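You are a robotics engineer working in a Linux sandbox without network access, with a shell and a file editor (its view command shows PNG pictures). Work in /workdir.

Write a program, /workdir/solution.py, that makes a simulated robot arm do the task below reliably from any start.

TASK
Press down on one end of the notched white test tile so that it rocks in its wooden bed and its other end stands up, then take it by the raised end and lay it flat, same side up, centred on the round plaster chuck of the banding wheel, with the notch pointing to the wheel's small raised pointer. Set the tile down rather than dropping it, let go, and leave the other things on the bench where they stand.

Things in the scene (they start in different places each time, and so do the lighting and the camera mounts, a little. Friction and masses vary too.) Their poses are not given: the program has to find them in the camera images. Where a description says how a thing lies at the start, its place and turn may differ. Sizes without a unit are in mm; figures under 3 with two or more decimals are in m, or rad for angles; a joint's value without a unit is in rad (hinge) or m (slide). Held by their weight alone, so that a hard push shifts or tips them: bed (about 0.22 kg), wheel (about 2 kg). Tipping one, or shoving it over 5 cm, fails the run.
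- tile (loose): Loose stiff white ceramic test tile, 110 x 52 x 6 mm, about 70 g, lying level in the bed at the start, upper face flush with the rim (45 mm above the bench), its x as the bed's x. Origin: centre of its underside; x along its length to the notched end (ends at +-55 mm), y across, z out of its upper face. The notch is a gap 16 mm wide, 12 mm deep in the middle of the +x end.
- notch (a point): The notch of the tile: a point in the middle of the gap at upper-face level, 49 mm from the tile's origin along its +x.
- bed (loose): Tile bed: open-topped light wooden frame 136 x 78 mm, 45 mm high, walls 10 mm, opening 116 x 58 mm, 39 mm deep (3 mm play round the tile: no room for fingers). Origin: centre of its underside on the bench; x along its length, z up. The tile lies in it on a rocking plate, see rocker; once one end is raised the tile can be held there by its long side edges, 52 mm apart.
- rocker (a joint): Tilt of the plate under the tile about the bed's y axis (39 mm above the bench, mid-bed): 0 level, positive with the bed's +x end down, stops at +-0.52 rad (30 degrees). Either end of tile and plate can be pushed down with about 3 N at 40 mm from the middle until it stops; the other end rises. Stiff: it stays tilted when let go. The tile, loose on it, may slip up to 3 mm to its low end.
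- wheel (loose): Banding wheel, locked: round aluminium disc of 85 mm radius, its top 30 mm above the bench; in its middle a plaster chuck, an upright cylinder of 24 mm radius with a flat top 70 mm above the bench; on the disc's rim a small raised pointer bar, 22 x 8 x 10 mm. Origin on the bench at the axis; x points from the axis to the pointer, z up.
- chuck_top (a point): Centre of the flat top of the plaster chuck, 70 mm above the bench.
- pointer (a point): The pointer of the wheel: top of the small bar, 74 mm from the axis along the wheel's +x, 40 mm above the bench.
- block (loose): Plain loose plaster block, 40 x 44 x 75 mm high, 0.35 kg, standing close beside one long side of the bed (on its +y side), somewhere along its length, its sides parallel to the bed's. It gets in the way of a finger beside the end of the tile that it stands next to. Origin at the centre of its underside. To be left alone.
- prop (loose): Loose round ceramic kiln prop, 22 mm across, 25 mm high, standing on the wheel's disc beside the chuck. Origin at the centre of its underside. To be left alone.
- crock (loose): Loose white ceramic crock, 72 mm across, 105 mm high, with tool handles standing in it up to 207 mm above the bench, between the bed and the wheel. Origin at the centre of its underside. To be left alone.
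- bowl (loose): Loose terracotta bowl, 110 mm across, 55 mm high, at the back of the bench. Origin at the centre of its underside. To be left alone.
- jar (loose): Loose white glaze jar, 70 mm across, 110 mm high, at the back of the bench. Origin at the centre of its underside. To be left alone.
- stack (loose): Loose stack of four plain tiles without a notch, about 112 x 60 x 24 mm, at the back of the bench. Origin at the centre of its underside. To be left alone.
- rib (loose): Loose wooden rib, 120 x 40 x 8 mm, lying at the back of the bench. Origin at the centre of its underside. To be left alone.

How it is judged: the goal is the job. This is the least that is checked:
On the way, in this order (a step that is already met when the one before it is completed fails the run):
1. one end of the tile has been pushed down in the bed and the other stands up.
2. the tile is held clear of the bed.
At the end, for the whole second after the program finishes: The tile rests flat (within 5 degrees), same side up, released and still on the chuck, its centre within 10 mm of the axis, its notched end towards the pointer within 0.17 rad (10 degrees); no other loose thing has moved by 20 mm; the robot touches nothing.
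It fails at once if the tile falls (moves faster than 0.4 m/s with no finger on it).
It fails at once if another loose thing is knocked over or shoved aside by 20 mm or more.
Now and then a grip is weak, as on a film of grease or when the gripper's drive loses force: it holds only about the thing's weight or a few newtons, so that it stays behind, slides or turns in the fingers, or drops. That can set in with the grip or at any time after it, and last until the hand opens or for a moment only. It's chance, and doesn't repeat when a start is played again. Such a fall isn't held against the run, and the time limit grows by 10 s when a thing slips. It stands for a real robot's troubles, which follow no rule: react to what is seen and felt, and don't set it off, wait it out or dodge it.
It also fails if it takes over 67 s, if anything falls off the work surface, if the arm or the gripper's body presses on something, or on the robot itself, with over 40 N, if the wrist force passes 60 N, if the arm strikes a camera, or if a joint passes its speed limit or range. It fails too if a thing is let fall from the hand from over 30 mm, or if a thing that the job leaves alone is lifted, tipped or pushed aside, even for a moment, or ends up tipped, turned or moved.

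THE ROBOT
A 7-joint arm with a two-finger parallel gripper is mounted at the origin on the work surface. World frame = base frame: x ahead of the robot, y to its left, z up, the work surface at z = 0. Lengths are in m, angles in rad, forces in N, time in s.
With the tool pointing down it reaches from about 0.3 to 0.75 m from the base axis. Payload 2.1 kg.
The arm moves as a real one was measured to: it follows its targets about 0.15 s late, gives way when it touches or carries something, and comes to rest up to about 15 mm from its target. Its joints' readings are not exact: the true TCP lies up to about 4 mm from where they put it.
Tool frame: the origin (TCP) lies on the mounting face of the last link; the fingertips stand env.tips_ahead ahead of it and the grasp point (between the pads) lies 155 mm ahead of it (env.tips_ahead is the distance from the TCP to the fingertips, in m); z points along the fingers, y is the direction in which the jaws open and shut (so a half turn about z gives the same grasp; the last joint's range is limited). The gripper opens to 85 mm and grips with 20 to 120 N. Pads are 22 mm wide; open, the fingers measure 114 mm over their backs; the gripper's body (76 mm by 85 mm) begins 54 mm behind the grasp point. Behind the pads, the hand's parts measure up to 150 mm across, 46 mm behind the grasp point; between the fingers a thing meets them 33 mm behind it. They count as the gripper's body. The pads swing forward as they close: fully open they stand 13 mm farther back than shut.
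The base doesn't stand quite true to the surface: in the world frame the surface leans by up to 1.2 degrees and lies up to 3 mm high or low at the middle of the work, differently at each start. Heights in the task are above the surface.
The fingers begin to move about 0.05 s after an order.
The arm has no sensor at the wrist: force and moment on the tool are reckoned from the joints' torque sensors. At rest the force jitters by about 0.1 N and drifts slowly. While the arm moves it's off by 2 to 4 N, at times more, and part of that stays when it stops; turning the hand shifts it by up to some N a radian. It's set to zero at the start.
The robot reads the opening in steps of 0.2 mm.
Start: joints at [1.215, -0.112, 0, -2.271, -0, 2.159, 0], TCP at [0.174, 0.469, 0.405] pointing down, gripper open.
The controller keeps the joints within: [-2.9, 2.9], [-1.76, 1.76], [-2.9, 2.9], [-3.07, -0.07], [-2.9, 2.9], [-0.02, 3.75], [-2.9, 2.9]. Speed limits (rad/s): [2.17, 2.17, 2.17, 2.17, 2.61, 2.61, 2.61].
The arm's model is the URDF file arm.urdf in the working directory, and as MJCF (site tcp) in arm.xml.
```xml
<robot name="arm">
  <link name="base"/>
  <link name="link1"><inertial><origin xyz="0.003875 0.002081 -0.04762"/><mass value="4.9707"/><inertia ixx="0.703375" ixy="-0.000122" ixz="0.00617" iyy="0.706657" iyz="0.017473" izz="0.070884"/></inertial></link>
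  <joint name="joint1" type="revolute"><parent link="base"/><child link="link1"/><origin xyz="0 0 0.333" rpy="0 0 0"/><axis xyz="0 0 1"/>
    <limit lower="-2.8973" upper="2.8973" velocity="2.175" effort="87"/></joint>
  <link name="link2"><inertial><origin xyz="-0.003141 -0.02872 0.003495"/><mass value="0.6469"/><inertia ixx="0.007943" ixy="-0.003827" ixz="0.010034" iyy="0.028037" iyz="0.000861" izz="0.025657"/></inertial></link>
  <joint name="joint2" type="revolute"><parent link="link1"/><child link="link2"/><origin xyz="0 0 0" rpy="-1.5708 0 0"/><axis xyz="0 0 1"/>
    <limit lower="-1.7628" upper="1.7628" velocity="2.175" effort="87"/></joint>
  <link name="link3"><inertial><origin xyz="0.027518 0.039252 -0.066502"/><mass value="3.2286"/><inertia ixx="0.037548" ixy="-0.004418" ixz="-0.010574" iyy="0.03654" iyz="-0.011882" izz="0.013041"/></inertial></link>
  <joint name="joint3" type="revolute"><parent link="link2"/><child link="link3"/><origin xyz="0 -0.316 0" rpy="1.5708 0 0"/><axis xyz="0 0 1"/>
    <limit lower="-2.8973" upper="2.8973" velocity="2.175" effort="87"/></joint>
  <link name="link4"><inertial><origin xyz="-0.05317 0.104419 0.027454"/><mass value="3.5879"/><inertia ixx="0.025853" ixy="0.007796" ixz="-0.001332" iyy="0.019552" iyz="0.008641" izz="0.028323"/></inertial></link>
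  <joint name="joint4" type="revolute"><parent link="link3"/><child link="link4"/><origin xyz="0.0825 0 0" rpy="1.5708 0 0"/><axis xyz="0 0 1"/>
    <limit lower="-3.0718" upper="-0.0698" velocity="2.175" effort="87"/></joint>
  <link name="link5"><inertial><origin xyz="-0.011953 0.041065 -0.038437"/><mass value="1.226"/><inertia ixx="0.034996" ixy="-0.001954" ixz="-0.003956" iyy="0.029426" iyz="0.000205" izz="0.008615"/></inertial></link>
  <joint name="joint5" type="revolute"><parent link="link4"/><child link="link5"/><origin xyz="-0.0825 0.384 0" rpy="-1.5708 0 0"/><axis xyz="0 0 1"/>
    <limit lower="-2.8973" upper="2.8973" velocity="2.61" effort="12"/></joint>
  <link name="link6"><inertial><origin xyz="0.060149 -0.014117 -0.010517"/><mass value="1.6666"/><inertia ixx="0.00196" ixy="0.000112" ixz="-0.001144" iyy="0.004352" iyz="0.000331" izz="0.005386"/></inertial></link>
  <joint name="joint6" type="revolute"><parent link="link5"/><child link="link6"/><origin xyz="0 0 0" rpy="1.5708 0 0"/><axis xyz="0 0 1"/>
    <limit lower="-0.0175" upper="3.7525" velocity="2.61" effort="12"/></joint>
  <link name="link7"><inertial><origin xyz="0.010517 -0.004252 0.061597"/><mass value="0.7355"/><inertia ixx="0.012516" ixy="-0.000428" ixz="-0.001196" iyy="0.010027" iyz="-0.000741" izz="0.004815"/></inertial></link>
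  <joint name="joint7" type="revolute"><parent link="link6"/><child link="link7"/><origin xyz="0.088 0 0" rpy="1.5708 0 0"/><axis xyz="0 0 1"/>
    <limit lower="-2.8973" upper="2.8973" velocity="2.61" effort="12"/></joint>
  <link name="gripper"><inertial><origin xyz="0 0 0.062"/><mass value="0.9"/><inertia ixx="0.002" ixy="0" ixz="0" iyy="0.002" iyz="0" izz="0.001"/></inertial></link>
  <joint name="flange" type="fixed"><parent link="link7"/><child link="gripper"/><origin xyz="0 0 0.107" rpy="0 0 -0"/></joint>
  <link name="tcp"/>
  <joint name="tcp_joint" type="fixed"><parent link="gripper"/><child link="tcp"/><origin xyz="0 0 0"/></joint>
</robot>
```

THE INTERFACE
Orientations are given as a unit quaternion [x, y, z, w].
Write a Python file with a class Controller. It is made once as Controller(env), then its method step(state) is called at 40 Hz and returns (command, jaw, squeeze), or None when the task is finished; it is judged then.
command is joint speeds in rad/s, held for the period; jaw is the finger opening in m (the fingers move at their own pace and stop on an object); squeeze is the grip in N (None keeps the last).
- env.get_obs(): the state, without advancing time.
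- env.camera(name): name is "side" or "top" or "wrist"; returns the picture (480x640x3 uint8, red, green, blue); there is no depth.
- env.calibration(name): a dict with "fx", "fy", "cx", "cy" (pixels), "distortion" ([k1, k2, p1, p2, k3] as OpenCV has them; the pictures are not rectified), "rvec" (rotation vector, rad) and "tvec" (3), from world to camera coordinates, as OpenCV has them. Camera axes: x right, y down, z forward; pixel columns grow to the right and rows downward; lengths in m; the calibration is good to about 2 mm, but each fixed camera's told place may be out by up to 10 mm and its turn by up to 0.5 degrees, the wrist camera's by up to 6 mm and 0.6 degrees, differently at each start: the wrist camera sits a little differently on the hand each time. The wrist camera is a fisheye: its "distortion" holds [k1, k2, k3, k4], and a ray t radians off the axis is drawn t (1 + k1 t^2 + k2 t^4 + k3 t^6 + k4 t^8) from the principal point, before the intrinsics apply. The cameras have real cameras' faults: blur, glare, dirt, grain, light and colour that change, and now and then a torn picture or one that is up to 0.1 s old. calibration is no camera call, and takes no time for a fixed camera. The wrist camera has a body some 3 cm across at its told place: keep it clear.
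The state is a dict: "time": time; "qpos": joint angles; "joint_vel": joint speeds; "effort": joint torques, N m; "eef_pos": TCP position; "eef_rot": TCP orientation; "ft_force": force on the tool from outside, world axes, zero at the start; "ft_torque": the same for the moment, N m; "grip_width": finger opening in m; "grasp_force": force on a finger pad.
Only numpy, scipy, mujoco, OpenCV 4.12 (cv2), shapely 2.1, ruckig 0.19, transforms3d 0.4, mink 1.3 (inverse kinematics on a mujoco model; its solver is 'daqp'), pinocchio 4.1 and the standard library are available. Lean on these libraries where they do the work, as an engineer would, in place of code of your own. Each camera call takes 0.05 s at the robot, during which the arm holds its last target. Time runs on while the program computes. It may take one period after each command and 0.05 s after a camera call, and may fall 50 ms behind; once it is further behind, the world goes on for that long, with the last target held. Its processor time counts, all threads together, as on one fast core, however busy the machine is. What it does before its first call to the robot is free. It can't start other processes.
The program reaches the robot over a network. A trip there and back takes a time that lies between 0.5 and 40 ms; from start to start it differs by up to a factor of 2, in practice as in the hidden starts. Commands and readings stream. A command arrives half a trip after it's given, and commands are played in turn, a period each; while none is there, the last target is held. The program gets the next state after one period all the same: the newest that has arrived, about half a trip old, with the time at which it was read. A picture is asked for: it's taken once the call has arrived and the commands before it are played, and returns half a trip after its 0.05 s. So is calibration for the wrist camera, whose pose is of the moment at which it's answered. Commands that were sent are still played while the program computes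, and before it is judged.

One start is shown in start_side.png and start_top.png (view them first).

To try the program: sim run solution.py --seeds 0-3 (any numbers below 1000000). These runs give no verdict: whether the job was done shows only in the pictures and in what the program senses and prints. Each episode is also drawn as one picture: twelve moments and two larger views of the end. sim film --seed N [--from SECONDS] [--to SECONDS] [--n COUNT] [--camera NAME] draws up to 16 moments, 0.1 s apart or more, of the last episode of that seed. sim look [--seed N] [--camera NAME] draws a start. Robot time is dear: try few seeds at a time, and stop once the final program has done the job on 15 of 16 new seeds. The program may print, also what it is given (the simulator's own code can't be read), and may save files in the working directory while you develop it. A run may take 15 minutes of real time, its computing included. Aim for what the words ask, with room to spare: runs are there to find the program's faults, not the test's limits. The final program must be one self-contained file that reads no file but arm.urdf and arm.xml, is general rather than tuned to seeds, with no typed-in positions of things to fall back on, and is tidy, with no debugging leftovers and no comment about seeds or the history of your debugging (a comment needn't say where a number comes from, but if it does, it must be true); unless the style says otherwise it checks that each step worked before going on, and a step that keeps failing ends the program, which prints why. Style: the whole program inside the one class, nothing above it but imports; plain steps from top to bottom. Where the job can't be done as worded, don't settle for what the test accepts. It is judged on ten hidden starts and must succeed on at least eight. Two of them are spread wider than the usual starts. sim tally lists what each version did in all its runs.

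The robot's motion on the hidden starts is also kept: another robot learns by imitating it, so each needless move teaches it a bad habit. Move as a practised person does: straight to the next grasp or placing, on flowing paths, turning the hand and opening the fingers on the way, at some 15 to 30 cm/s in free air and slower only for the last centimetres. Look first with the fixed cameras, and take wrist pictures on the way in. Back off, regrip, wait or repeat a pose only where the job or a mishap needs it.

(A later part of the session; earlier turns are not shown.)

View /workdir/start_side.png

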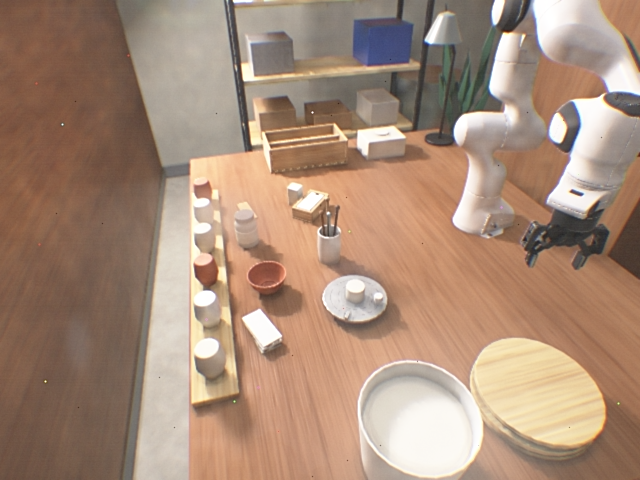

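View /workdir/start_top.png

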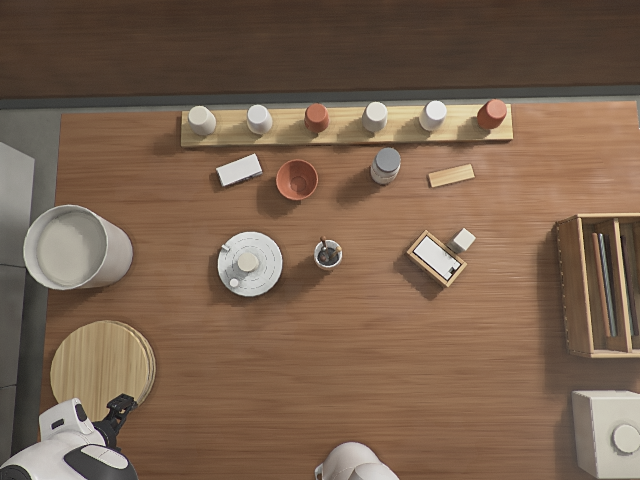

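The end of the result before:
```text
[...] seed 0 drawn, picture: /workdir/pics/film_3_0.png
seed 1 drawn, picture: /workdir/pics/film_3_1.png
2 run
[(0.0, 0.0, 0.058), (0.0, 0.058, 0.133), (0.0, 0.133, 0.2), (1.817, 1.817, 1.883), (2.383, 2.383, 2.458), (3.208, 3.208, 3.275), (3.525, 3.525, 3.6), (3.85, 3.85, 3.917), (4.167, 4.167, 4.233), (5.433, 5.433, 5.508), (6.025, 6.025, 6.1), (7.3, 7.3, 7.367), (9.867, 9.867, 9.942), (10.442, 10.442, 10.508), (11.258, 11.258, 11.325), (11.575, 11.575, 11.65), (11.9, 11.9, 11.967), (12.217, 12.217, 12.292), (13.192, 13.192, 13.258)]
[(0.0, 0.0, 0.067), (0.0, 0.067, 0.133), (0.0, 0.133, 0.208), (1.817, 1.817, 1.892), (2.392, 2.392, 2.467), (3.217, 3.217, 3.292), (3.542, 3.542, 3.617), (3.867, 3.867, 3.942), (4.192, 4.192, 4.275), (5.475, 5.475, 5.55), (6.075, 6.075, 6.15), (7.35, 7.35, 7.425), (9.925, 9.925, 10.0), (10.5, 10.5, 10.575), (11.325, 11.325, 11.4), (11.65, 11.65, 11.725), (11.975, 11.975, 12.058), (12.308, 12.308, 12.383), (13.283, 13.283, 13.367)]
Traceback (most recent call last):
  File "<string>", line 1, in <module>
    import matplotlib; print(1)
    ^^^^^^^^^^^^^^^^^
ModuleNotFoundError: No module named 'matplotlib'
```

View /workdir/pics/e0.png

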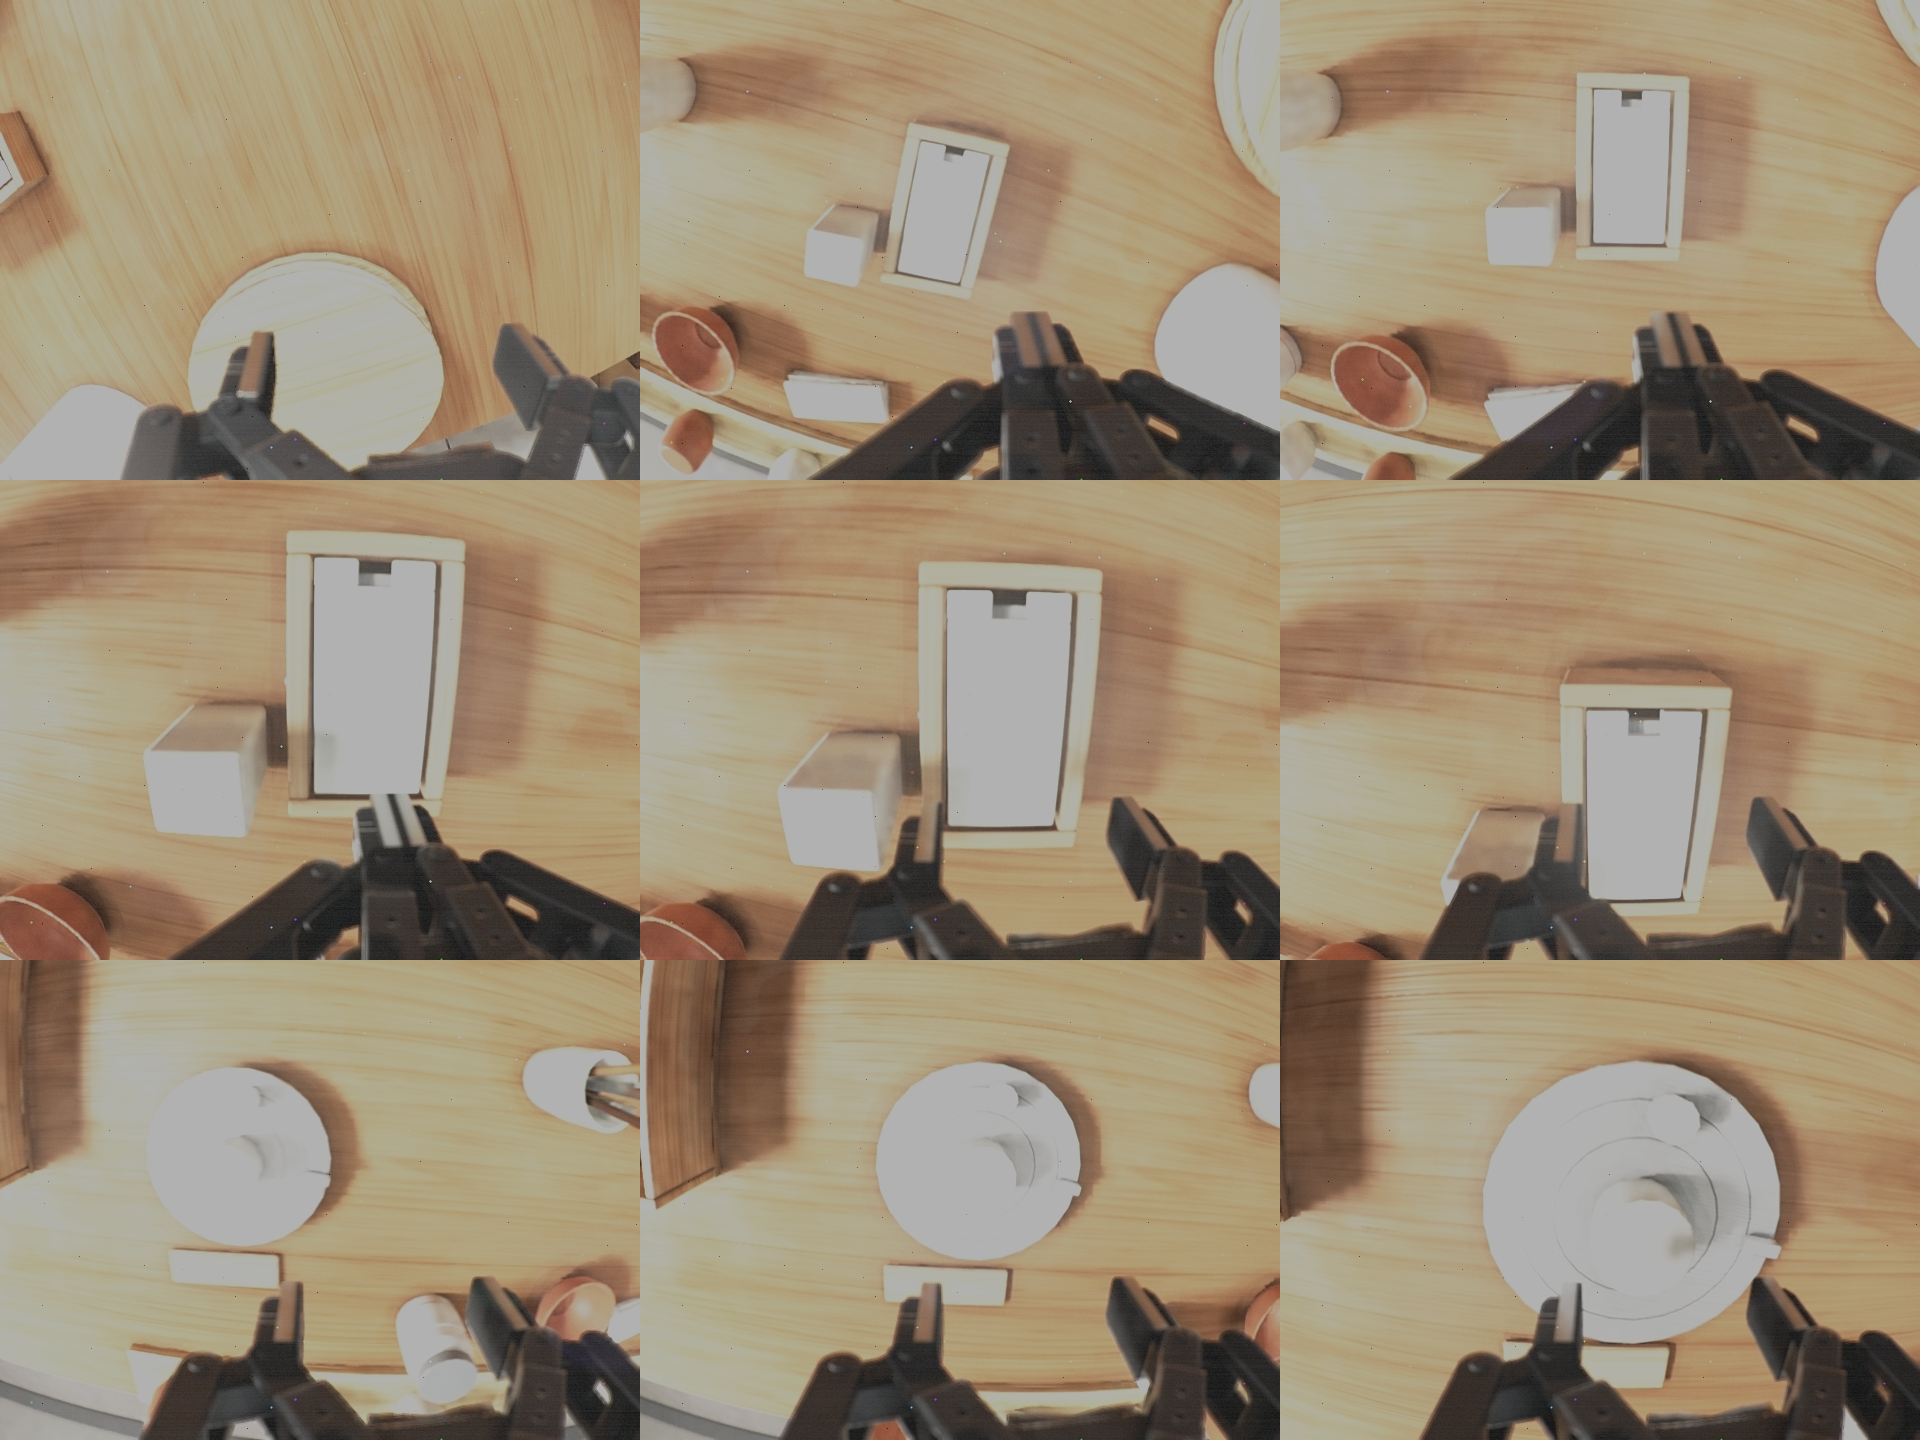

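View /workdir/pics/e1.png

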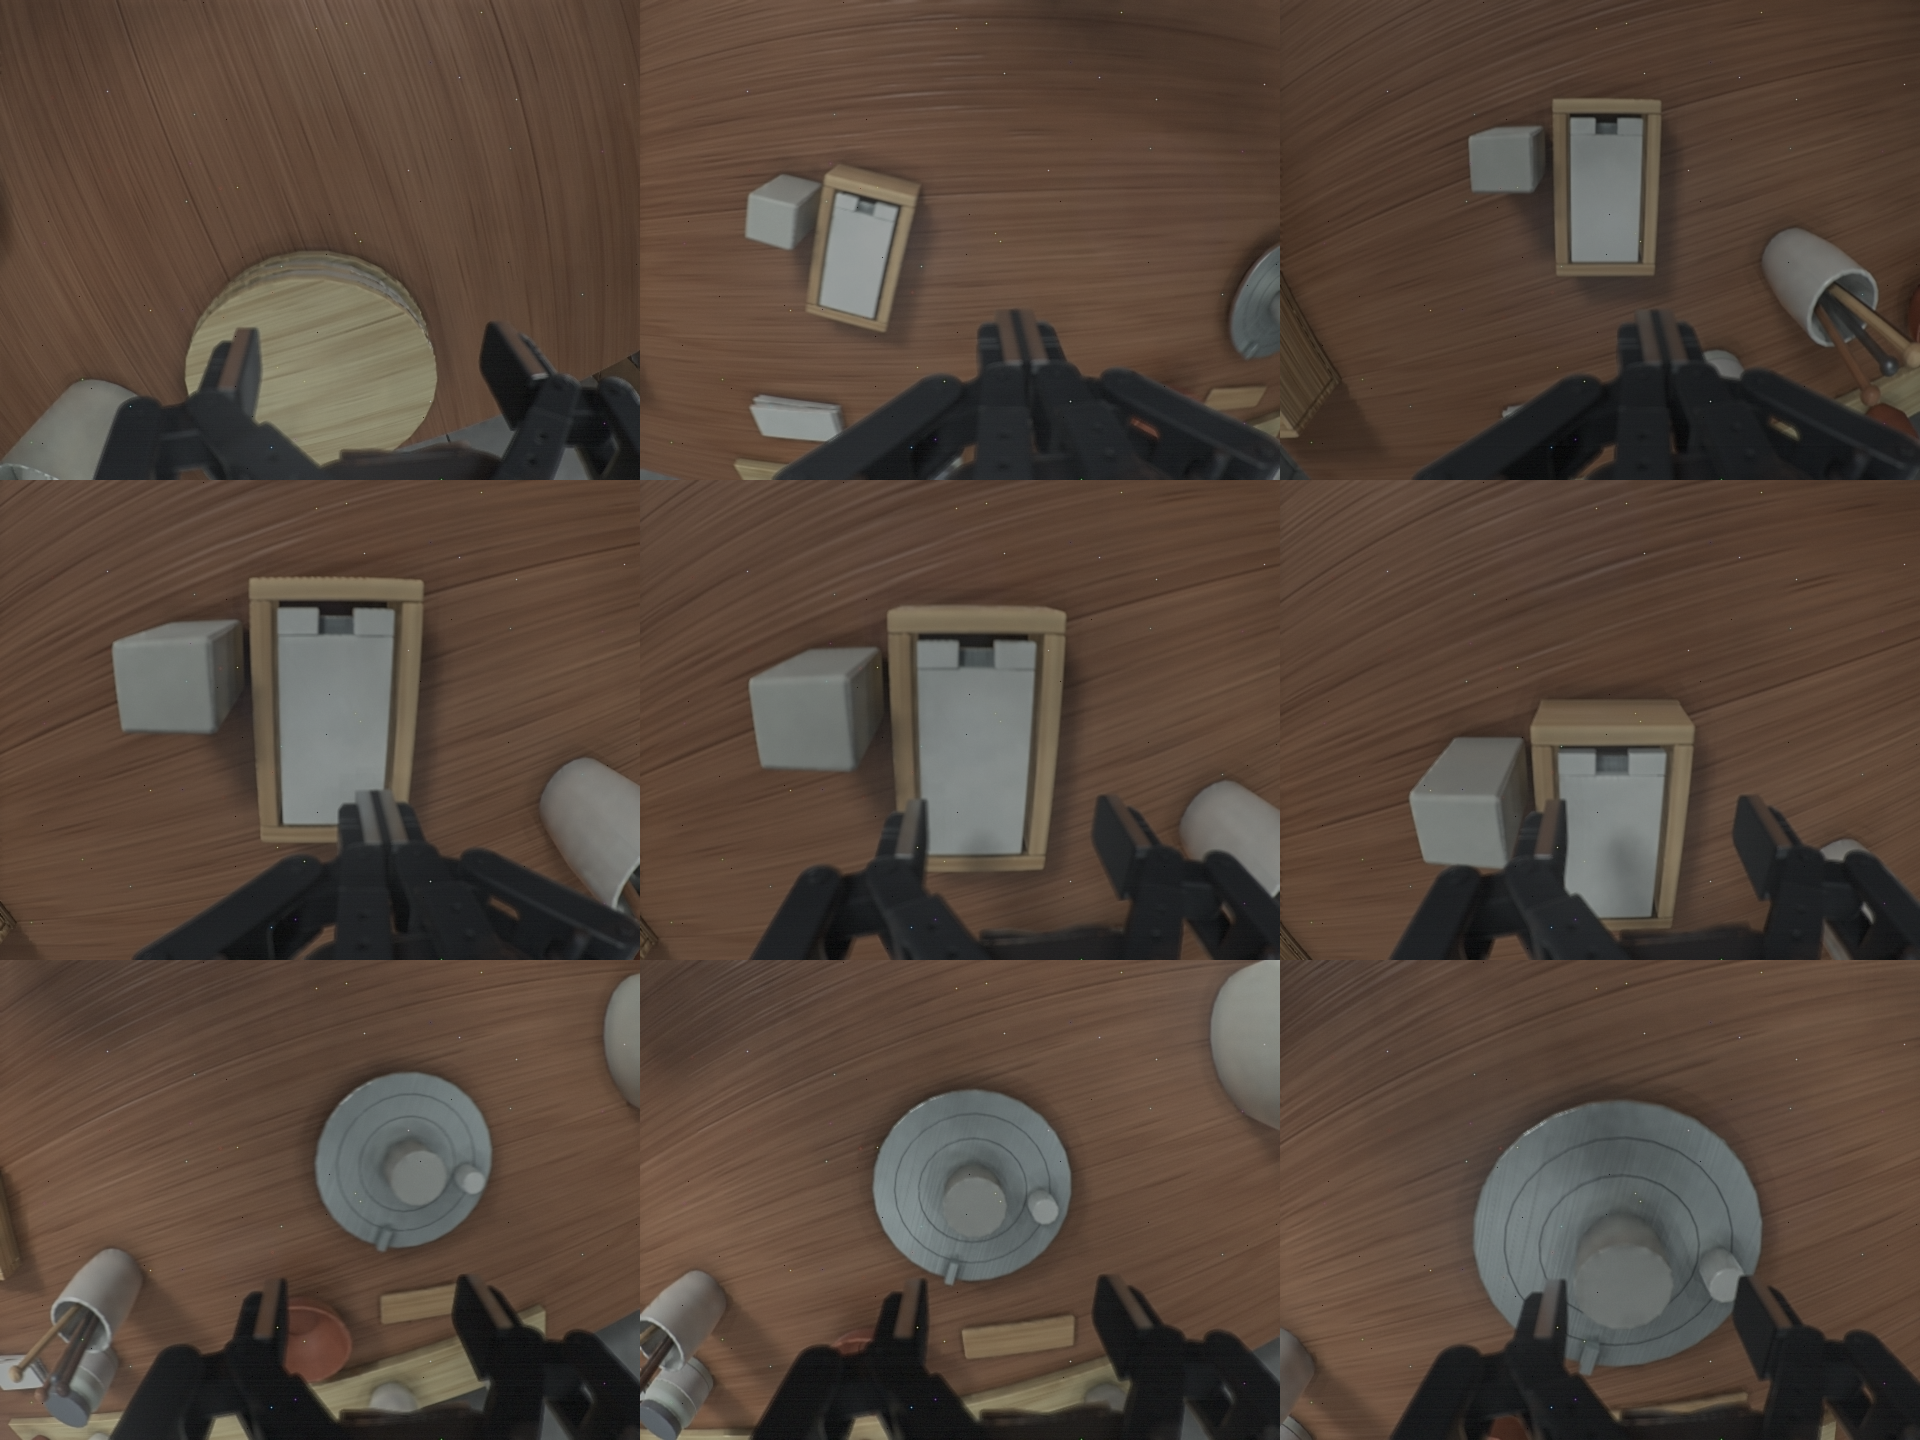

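```bash
cd /workdir; cat > dev/an.py <<'E'
import pickle,numpy as np,mujoco
from scipy.spatial.transform import Rotation as Rot
np.set_printoptions(precision=1,suppress=True,linewidth=200)
for k in range(2):
    d=pickle.load(open(f'data/e{k}.pkl','rb'));L=d['log']
    for i in range(0,len(L),10):
        l=L[i];R=Rot.from_quat(l['eef_rot']).as_matrix();g=l['eef_pos']+R[:,2]*.155
        print(f"{l['time']:.2f}",l['p'][:3]*1e3,(g-l['p'][:3])*1e3,(l['qpos']-l['ref'])*1e3,l['ft_force'],round(l['grip_width']*1e3,1),round(l['grasp_force']))
    for a,b in(('wrist','obs'),('w2','obs2')):
        c=d['cal'][a];o=d['cal'][b];Rc=Rot.from_rotvec(c['rvec']).as_matrix();Re=Rot.from_quat(o['eef_rot']).as_matrix()
        print(1e3*Re.T@(-Rc.T@c['tvec']-o['eef_pos']),Rot.from_matrix(Re.T@Rc.T).as_rotvec()*1e3)
E
python dev/an.py
```

```text
0.00 [174.3 468.8 249.2] [-0.2 -0.1 -0. ] [ 0.2  0.2  0.   0.4  0.  -1.1 -0.1] [0. 0. 0.] 85.3 0
0.57 [187.  463.6 249.3] [-12.6   5.1  -0. ] [ 27.3   1.2   0.    1.4   0.   -1.1 -10.2] [-0.6 -0.1 -0.2] 61.4 0
0.82 [217.5 450.9 249.3] [-26.1  11.1  -0.1] [ 59.4  -1.   -2.8  -1.2   0.   -0.7 -34.6] [-0.6  1.2 -0. ] 22.8 0
1.07 [261.3 432.8 249.4] [-33.8  12.6  -0.2] [ 78.3 -15.2  -7.6 -17.6   0.    1.5 -63.8] [ 0.7  0.4 -0.2] 0.0 0
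1.32 [313.7 411.  249.5] [-42.   10.9  -0.2] [ 89.5 -44.   -9.9 -51.2   0.    7.1 -79.4] [ 0.1  0.2 -0.1] 0.0 0
1.57 [370.3 387.6 249.6] [-45.1  11.4   0.7] [ 90.3 -66.4 -11.7 -78.6   0.   18.  -91.6] [ 0.5 -0.2 -0.7] 0.0 0
1.82 [426.3 364.3 249.7] [-44.2  11.6   0.4] [  82.6  -80.9  -12.6 -102.9    0.    36.1  -99.5] [ 3.6 -1.3 -1.2] 0.0 0
2.13 [477.4 343.2 249.8] [-38.9  13.3  -1.2] [  72.2  -82.1  -12.7 -116.9    0.    60.6  -91.5] [ 2.  -0.2 -2.9] 0.0 0
2.38 [518.9 326.  249.9] [-30.4   8.7   0.3] [  52.6  -86.   -12.7 -125.6    0.    76.6  -91.5] [ 3.2 -2.8 -2. ] 0.0 0
2.71 [546.2 314.7 250. ] [-19.4   7.2  -2. ] [ 38.6 -59.2 -12.7 -96.6   0.   68.6 -64.6] [ 3.8 -3.1 -1.5] 0.0 0
2.96 [554.9 311.1 249.8] [-4.4 -0.5 -0.6] [ 15.5 -34.1 -12.7 -57.9   0.   54.8 -42.8] [ 5.4 -4.1 -0. ] 0.0 0
3.21 [554.9 311.1 231.3] [ 1.3 -0.7 14.7] [  9.4 -28.8 -11.3  -8.8   0.    5.  -25.8] [ 5.3 -4.  -1. ] 0.0 0
3.52 [554.9 311.1 193.1] [-2.1 -2.  31.2] [  9.4 -36.3 -10.5  32.5   0.  -77.  -23. ] [ 3.4 -2.9  0.6] 0.0 0
3.85 [554.9 311.1 150.2] [-2.1 -2.1 31.5] [  9.4 -38.3 -10.5  34.    0.  -91.  -22.8] [ 3.6 -4.5  0.3] 0.0 0
4.17 [554.9 311.1 118.1] [-2.4 -2.4 21.8] [  9.4 -31.3 -10.5  18.    0.  -68.1 -22.7] [ 3.8 -2.5 -0.2] 0.0 0
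4.48 [554.9 311.1 110. ] [-1.8 -2.2  2.6] [  9.4  -1.5 -10.5   9.7   0.  -28.7 -22.6] [ 4.  -3.6 -1.7] 0.0 0
4.73 [554.9 311.1 110. ] [-1.2 -1.9 -0.5] [  9.4   4.3 -10.5   9.7   0.  -21.  -22.5] [ 3.8 -4.1 -1.2] 0.0 0
4.98 [554.9 311.1 110. ] [-1.1 -1.8 -0.4] [  9.4   4.3 -10.5   9.7   0.  -20.6 -22.5] [ 3.7 -4.  -1.3] 0.0 0
5.23 [554.9 311.1 110. ] [-1.1 -1.8 -0.4] [  9.4   4.3 -10.5   9.7   0.  -20.6 -22.5] [ 3.7 -4.2 -1. ] 0.0 0
5.58 [553.7 311.  110. ] [ 0.  -1.7 -0.4] [  8.6   7.  -10.5  14.1   0.  -22.3 -23.2] [ 3.7 -4.1 -1.4] 0.0 0
5.83 [537.6 309.5 110. ] [15.   0.  -1.4] [ -2.2  45.4  -9.1  74.3   0.  -45.7 -32.5] [ 4.  -3.9 -0.9] 33.3 0
6.15 [512.2 307.3 110. ] [17.8  3.  -6.7] [-11.9  66.7   1.2  93.1   0.  -50.7 -33. ] [ 4.3 -3.  -2.2] 66.0 0
6.40 [490.8 305.4 110. ] [20.   2.5 -4.3] [-15.7  65.1   1.4  95.8   0.  -54.5 -36.4] [ 5.3 -3.9 -1. ] 66.0 0
6.65 [485.1 304.9 110. ] [ 5.2  1.5 -4.6] [ -4.4  32.8   1.6  43.    0.  -33.7 -25.3] [ 3.7 -3.4 -0.9] 66.0 0
6.90 [485.1 304.9 110. ] [ 1.1  0.2 -2.6] [ -2.4  16.5   1.6  22.6   0.  -25.1 -23.1] [ 3.5 -2.9 -0.8] 66.0 0
7.15 [485.1 304.9 110. ] [ 1.1  0.2 -2.7] [ -2.4  16.5   1.6  22.1   0.  -24.1 -23. ] [ 3.5 -2.7 -1.3] 66.0 0
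7.47 [486.6 305.1 116.9] [-0.4  0.  -9.6] [ -1.2  25.8   1.6  14.7   0.   -7.3 -21.8] [ 3.7 -3.  -1.3] 66.0 0
7.72 [496.2 305.9 160.6] [ -6.1   1.5 -43.7] [  6.2  62.3   1.5 -39.    0.  100.5 -14.3] [ 4.  -2.8 -3.3] 66.0 0
7.97 [509.  307.  219.4] [ -4.3   4.5 -48.9] [ 10.8  42.4  -0.6 -85.6   0.  158.6  -4.6] [ 3.9 -4.3 -0.9] 66.0 0
8.22 [518.5 307.9 263.1] [ -3.3   3.1 -29.9] [  7.9   1.5  -0.7 -86.6   0.  122.9   2.3] [ 3.6 -4.   0.6] 66.0 0
8.47 [520.5 303.6 270. ] [ 1.3  7.7 -2.2] [ 10.5  -5.3  -0.7 -20.4   0.   46.1  10.1] [ 3.9 -4.4  1.3] 66.0 0
8.72 [524.4 271.3 270. ] [-0.5 32.3 -1.1] [49.2 31.3 -1.4 34.2  0.  17.9 58.1] [ 3.3 -3.3  0.2] 66.0 0
8.97 [531.3 213.6 270. ] [ 4.7 50.  -4.7] [82.  71.1 -7.2 78.9  0.   0.5 94. ] [ 3.4 -4.2 -0.5] 66.0 0
9.22 [540.3 137.8 270. ] [ 2.8 58.9 -3. ] [109.6  62.6 -11.8  72.3   0.  -11.3 120.5] [ 3.5 -3.9  0. ] 66.0 0
9.47 [550.6  51.1 270. ] [-1.8 62.7 -1.8] [127.9  30.3 -16.   35.4   0.  -14.6 136.8] [ 4.5 -4.5 -1.4] 66.0 0
9.72 [561.4 -39.1 270. ] [-5.8 62.7 -1.5] [131.  -10.3 -18.9 -14.3   0.   -7.4 138.1] [ 4.6 -5.1 -1.5] 66.0 0
10.04 [ 571.7 -125.8  270. ] [-14.6  38.8   0.9] [ 81.7 -62.5 -20.  -77.7   0.   12.8  88.4] [ 2.4 -7.7 -0.4] 66.0 0
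10.29 [ 580.8 -201.6  270. ] [-14.5  59.1   1. ] [ 107.6 -100.   -19.9 -133.9    0.    43.5  109.5] [ 4.8 -3.3 -0.6] 66.0 0
10.61 [ 587.6 -259.3  270. ] [-8.1 22.9 -1.6] [  48.1  -73.6  -19.9 -116.4    0.    74.9   52.7] [ 4.3 -6.6  0.1] 66.0 0
10.86 [ 591.5 -291.6  270. ] [-4.6 23.  -1.1] [  47.6  -69.5  -19.  -111.8    0.    74.4   49.1] [ 4.  -3.   1.1] 66.0 0
11.11 [ 592.  -296.   265.5] [-2.6 -2.4  2.6] [ 12.3 -28.2 -17.7 -41.7   0.   41.8  15.7] [ 3.4 -5.4 -1.6] 66.0 0
11.43 [ 592.  -296.   235.2] [-0.1  0.4 20.3] [ 10.9 -23.5 -10.6  15.9   0.  -30.4  14.8] [ 3.3 -4.2 -2. ] 66.0 0
11.75 [ 592.  -296.   190.3] [-3.1  1.8 24.1] [ 10.8 -21.  -10.6  37.    0.  -78.4  14.8] [ 4.4 -4.5 -2.2] 66.0 0
12.07 [ 592. -296.  147.] [-3.6  1.8 21.9] [ 10.8 -25.7 -10.6  24.8   0.  -72.   14.8] [ 4.8 -4.6 -3.2] 66.0 0
12.39 [ 592.  -296.   121.7] [-3.4  1.6  9. ] [ 10.8 -11.3 -10.6  12.2   0.  -43.6  14.8] [ 2.8 -3.4 -1.2] 66.0 0
12.64 [ 592. -296.  120.] [-2.2  1.  -0. ] [ 10.8   4.1 -10.6  11.    0.  -24.7  14.8] [ 4.3 -3.2 -0.7] 66.0 0
12.89 [ 592. -296.  120.] [-1.8  0.8 -0.5] [ 10.8   5.  -10.6  11.    0.  -22.3  14.8] [ 4.5 -3.2 -0.4] 66.0 0
13.14 [ 592. -296.  120.] [-1.8  0.8 -0.4] [ 10.8   5.  -10.6  11.    0.  -22.1  14.8] [ 4.6 -3.1 -0.3] 66.0 0
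[-85.   23.6  31.1] [ -261.6   261.7 -1556.4]
[-85.   23.6  31.1] [ -261.6   261.8 -1556.4]
0.00 [174.3 468.7 249.2] [-0.1  0.1 -0. ] [ 0.3  0.6  0.1  0.9  0.  -1.1 -0.2] [0. 0. 0.] 85.3 0
0.57 [186.1 447.3 249.2] [-11.6  21.1  -0.3] [ 37.7  46.4   0.1  51.1   0.   -6.  -14.2] [-0.5  0.4  0.6] 62.7 0
0.82 [214.3 396.  249.3] [-21.5  50.9  -5.3] [ 93.2 125.9  -4.6 121.3   0.  -10.2 -37.6] [-1.1  3.1 -1.1] 24.2 0
1.07 [254.9 322.3 249.4] [-25.9  67.5  -4.4] [150.3 147.7 -13.3 132.4   0.   -2.5 -44.2] [-0.5  0.4  0.1] 0.0 0
1.32 [303.5 234.  249.5] [-30.8  76.2  -3.3] [210.7 111.3 -20.8  88.5   0.   12.1 -14.8] [-1.4  1.1  1.6] 0.0 0
1.57 [355.8 138.8 249.6] [-34.6  78.9  -2.1] [243.9  21.2 -25.4  10.9  -0.   13.3  24.8] [-1.1  1.  -0.4] 0.0 0
1.82 [407.8  44.4 249.7] [-41.   72.6  -0.7] [221.4 -90.3 -26.7 -80.1  -0.1  -1.3   6.9] [-4.6 -0.1 -0.9] 0.0 0
2.14 [455.1 -41.5 249.8] [-45.7  66.    2.6] [ 172.7 -159.3  -26.1 -145.9   -0.1   -1.8  -30.6] [-5.5  2.7 -1.1] 0.0 0
2.39 [ 493.5 -111.4  249.9] [-40.6  51.4   5. ] [ 114.5 -165.3  -26.1 -168.    -0.1   22.4  -70.1] [-3.7  1.4 -0.2] 0.0 0
2.72 [ 518.8 -157.3  250. ] [-23.5  33.2  -2. ] [  71.5  -98.5  -23.1 -126.2   -0.1   42.3  -69.5] [-5.3  3.7 -1.7] 0.0 0
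2.97 [ 526.9 -172.   249.8] [-8.2  5.7  0.5] [ 27.9 -48.9 -22.7 -67.3  -0.1  50.5 -50.2] [-6.4  0.6  0.5] 0.0 0
3.22 [ 526.9 -172.   231.3] [ 1.2 -2.3 13.8] [ 14.1 -27.  -17.2  -3.2  -0.1   2.3 -27.7] [-5.3  2.3  0.7] 0.0 0
3.54 [ 526.9 -172.   193.1] [-2.4  0.3 32.9] [ 13.5 -45.5 -14.2  34.8  -0.1 -87.6 -22.8] [-4.5  2.9  0.2] 0.0 0
3.87 [ 526.9 -172.   150.2] [-3.5  0.5 33.3] [  13.4  -51.8  -14.2   31.9   -0.1 -102.4  -22.8] [-5.4  3.  -0.4] 0.0 0
4.19 [ 526.9 -172.   118.1] [-3.6  0.3 23.6] [ 13.4 -42.4 -14.2  16.8  -0.1 -77.8 -22.8] [-5.1  1.9 -0.2] 0.0 0
4.53 [ 526.9 -172.   110. ] [-3.1  0.   3.5] [ 13.4  -5.6 -14.2   7.8  -0.1 -31.  -22.7] [-6.1  1.5 -1.6] 0.0 0
4.78 [ 526.9 -172.   110. ] [-2.4 -0.2 -0.1] [ 13.4   2.3 -14.2   7.8  -0.1 -21.6 -22.7] [-6.4  1.8 -0.6] 0.0 0
5.03 [ 526.9 -172.   110. ] [-2.3 -0.3 -0.1] [ 13.4   2.3 -14.2   7.8  -0.1 -21.1 -22.6] [-6.4  1.6 -0.6] 0.0 0
5.28 [ 526.9 -172.   110. ] [-2.3 -0.3 -0.1] [ 13.4   2.3 -14.2   7.8  -0.1 -21.1 -22.6] [-6.2  1.6 -0.3] 0.0 0
5.62 [ 525.8 -171.6  110. ] [-1.3 -0.7 -0.1] [ 13.3   5.1 -14.2  11.9  -0.1 -22.5 -22.7] [-6.4  1.6 -0.5] 0.0 0
5.88 [ 510.6 -166.   110. ] [12.9 -5.9 -1. ] [ 12.3  44.3 -14.2  68.3  -0.1 -41.8 -23.6] [-6.3  1.3 -0.1] 32.0 0
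6.20 [ 486.7 -157.3  110. ] [15.9 -7.4 -7. ] [ 10.6  69.1 -13.6  85.9  -0.1 -44.6 -24.4] [-7.3  2.2 -0.7] 66.0 0
6.45 [ 466.4 -150.   110. ] [18.  -8.  -4.3] [  9.   68.4 -12.4  90.4  -0.1 -48.1 -24.9] [-6.3  2.2  0.2] 66.0 0
6.70 [ 461.1 -148.   110. ] [ 4.  -3.  -4.6] [  8.6  33.4 -11.3  38.2  -0.1 -30.6 -24.2] [-5.3  2.3  0.3] 66.0 0
6.95 [ 461.1 -148.   110. ] [-0.3 -1.4 -2.2] [  8.6  14.  -11.1  17.9  -0.1 -23.8 -24. ] [-4.3  2.7  0.3] 66.0 0
7.20 [ 461.1 -148.   110. ] [-0.2 -1.5 -2.1] [  8.6  14.  -11.1  17.8  -0.1 -23.2 -24. ] [-4.2  2.4  0.3] 66.0 0
7.53 [ 462.5 -148.5  116.9] [-1.7 -1.  -9. ] [  8.7  25.9 -11.1  10.3  -0.1  -3.8 -23.8] [-4.2  2.5  0. ] 66.0 0
7.78 [ 471.5 -151.8  160.6] [ -6.2   0.9 -44.8] [  9.4  76.7 -11.1 -44.   -0.1 118.4 -23.1] [-4.5  2.5 -0.4] 66.0 0
8.03 [ 483.6 -156.2  219.4] [ -2.3   0.3 -52.4] [ 10.4  61.5 -11.1 -86.8  -0.1 176.7 -22.2] [-4.1  0.8 -0.2] 66.0 0
8.28 [ 492.6 -159.5  263.1] [ -1.4   0.5 -32.4] [ 11.   10.9 -11.1 -85.1  -0.1 130.9 -21.5] [-6.2  1.3  0.5] 66.0 0
8.53 [ 494.7 -156.5  270. ] [ 2.4 -4.4 -2.8] [  4.3  -8.1 -11.1 -24.8  -0.1  48.9 -28.2] [-5.6  1.8  1.3] 66.0 0
8.78 [ 499.8 -130.7  270. ] [ -2.5 -25.9  -1. ] [-44.8  -1.4  -4.5 -10.1  -0.1  32.8 -70.3] [-6.2  0.9 -0.1] 66.0 0
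9.03 [509.  -84.7 270. ] [ -3.3 -39.4  -1.3] [-82.1   0.5   6.5  -8.   -0.1  29.7 -99.8] [-5.5  0.1 -0.8] 66.0 0
9.28 [521.  -24.2 270. ] [ -5.5 -48.   -1.3] [-103.1  -16.    10.6  -27.    -0.1   31.8 -119.1] [-5.8  1.7 -1.1] 66.0 0
9.53 [534.8  45.  270. ] [-12.5 -52.4  -0.9] [-111.4  -56.1   13.5  -73.8   -0.1   39.8 -126.3] [-5.3  1.5  0.2] 66.0 0
9.78 [549.2 117.  270. ] [-14.4 -53.9   0.2] [-107.6  -88.1   15.2 -114.4   -0.1   56.4 -121.2] [-7.4  1.3  0.9] 66.0 0
10.10 [563.  186.2 270. ] [-10.3 -33.1  -0.8] [ -64.8  -82.2   15.7 -118.2   -0.1   73.   -78.3] [-4.7  4.2  0.3] 66.0 0
10.35 [575.  246.7 270. ] [-11.8 -48.9  -0.1] [ -83.2 -113.6   15.7 -164.2   -0.1   88.1  -93.4] [-4.9 -0.4  0.4] 66.0 0
10.68 [584.2 292.7 270. ] [ -8.8 -19.4  -1.3] [ -36.6  -78.    15.7 -124.4   -0.1   82.   -48.9] [-4.7  3.6 -0.4] 66.0 0
10.93 [589.3 318.5 270. ] [ -5.4 -20.2  -1.1] [ -38.6  -71.8   15.7 -116.7   -0.1   76.9  -47.8] [-4.1  0.9 -1. ] 66.0 0
11.18 [590.  322.  265.5] [-2.5  1.4  2.7] [-11.6 -30.   15.7 -44.9  -0.1  43.3 -21.8] [-4.3  2.5 -0.5] 66.0 0
11.50 [590.  322.  235.2] [-0.4 -0.1 20.3] [-11.  -23.4  11.5  15.3  -0.1 -29.4 -20.9] [-3.9  0.8 -0.2] 66.0 0
11.82 [590.  322.  190.3] [-3.1 -1.5 25.4] [-11.  -21.5  11.5  38.7  -0.1 -79.7 -20.9] [-5.8  0.4 -2.2] 66.0 0
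12.16 [590. 322. 147.] [-3.5 -1.5 20.7] [-11.  -23.1  11.5  24.8  -0.1 -69.1 -20.9] [-4.5  0.5 -1.8] 66.0 0
12.48 [590.  322.  121.7] [-3.5 -1.4 10.2] [-11.  -13.   11.5  12.2  -0.1 -44.7 -20.9] [-5.8  1.4  0.4] 66.0 0
12.73 [590. 322. 120.] [-2.3 -0.7 -0.1] [-11.    4.3  11.5  11.1  -0.1 -24.1 -20.9] [-6.   2.4  2.1] 66.0 0
12.98 [590. 322. 120.] [-1.9 -0.5 -0.5] [-11.    5.3  11.5  11.1  -0.1 -21.5 -20.9] [-6.   2.3  1.9] 66.0 0
13.23 [590. 322. 120.] [-1.9 -0.5 -0.5] [-11.    5.3  11.5  11.1  -0.1 -21.4 -20.9] [-6.2  2.3  2.2] 66.0 0
[-85.   23.6  31.1] [ -261.6   261.8 -1556.4]
[-85.   23.6  31.1] [ -261.6   261.7 -1556.4]
```

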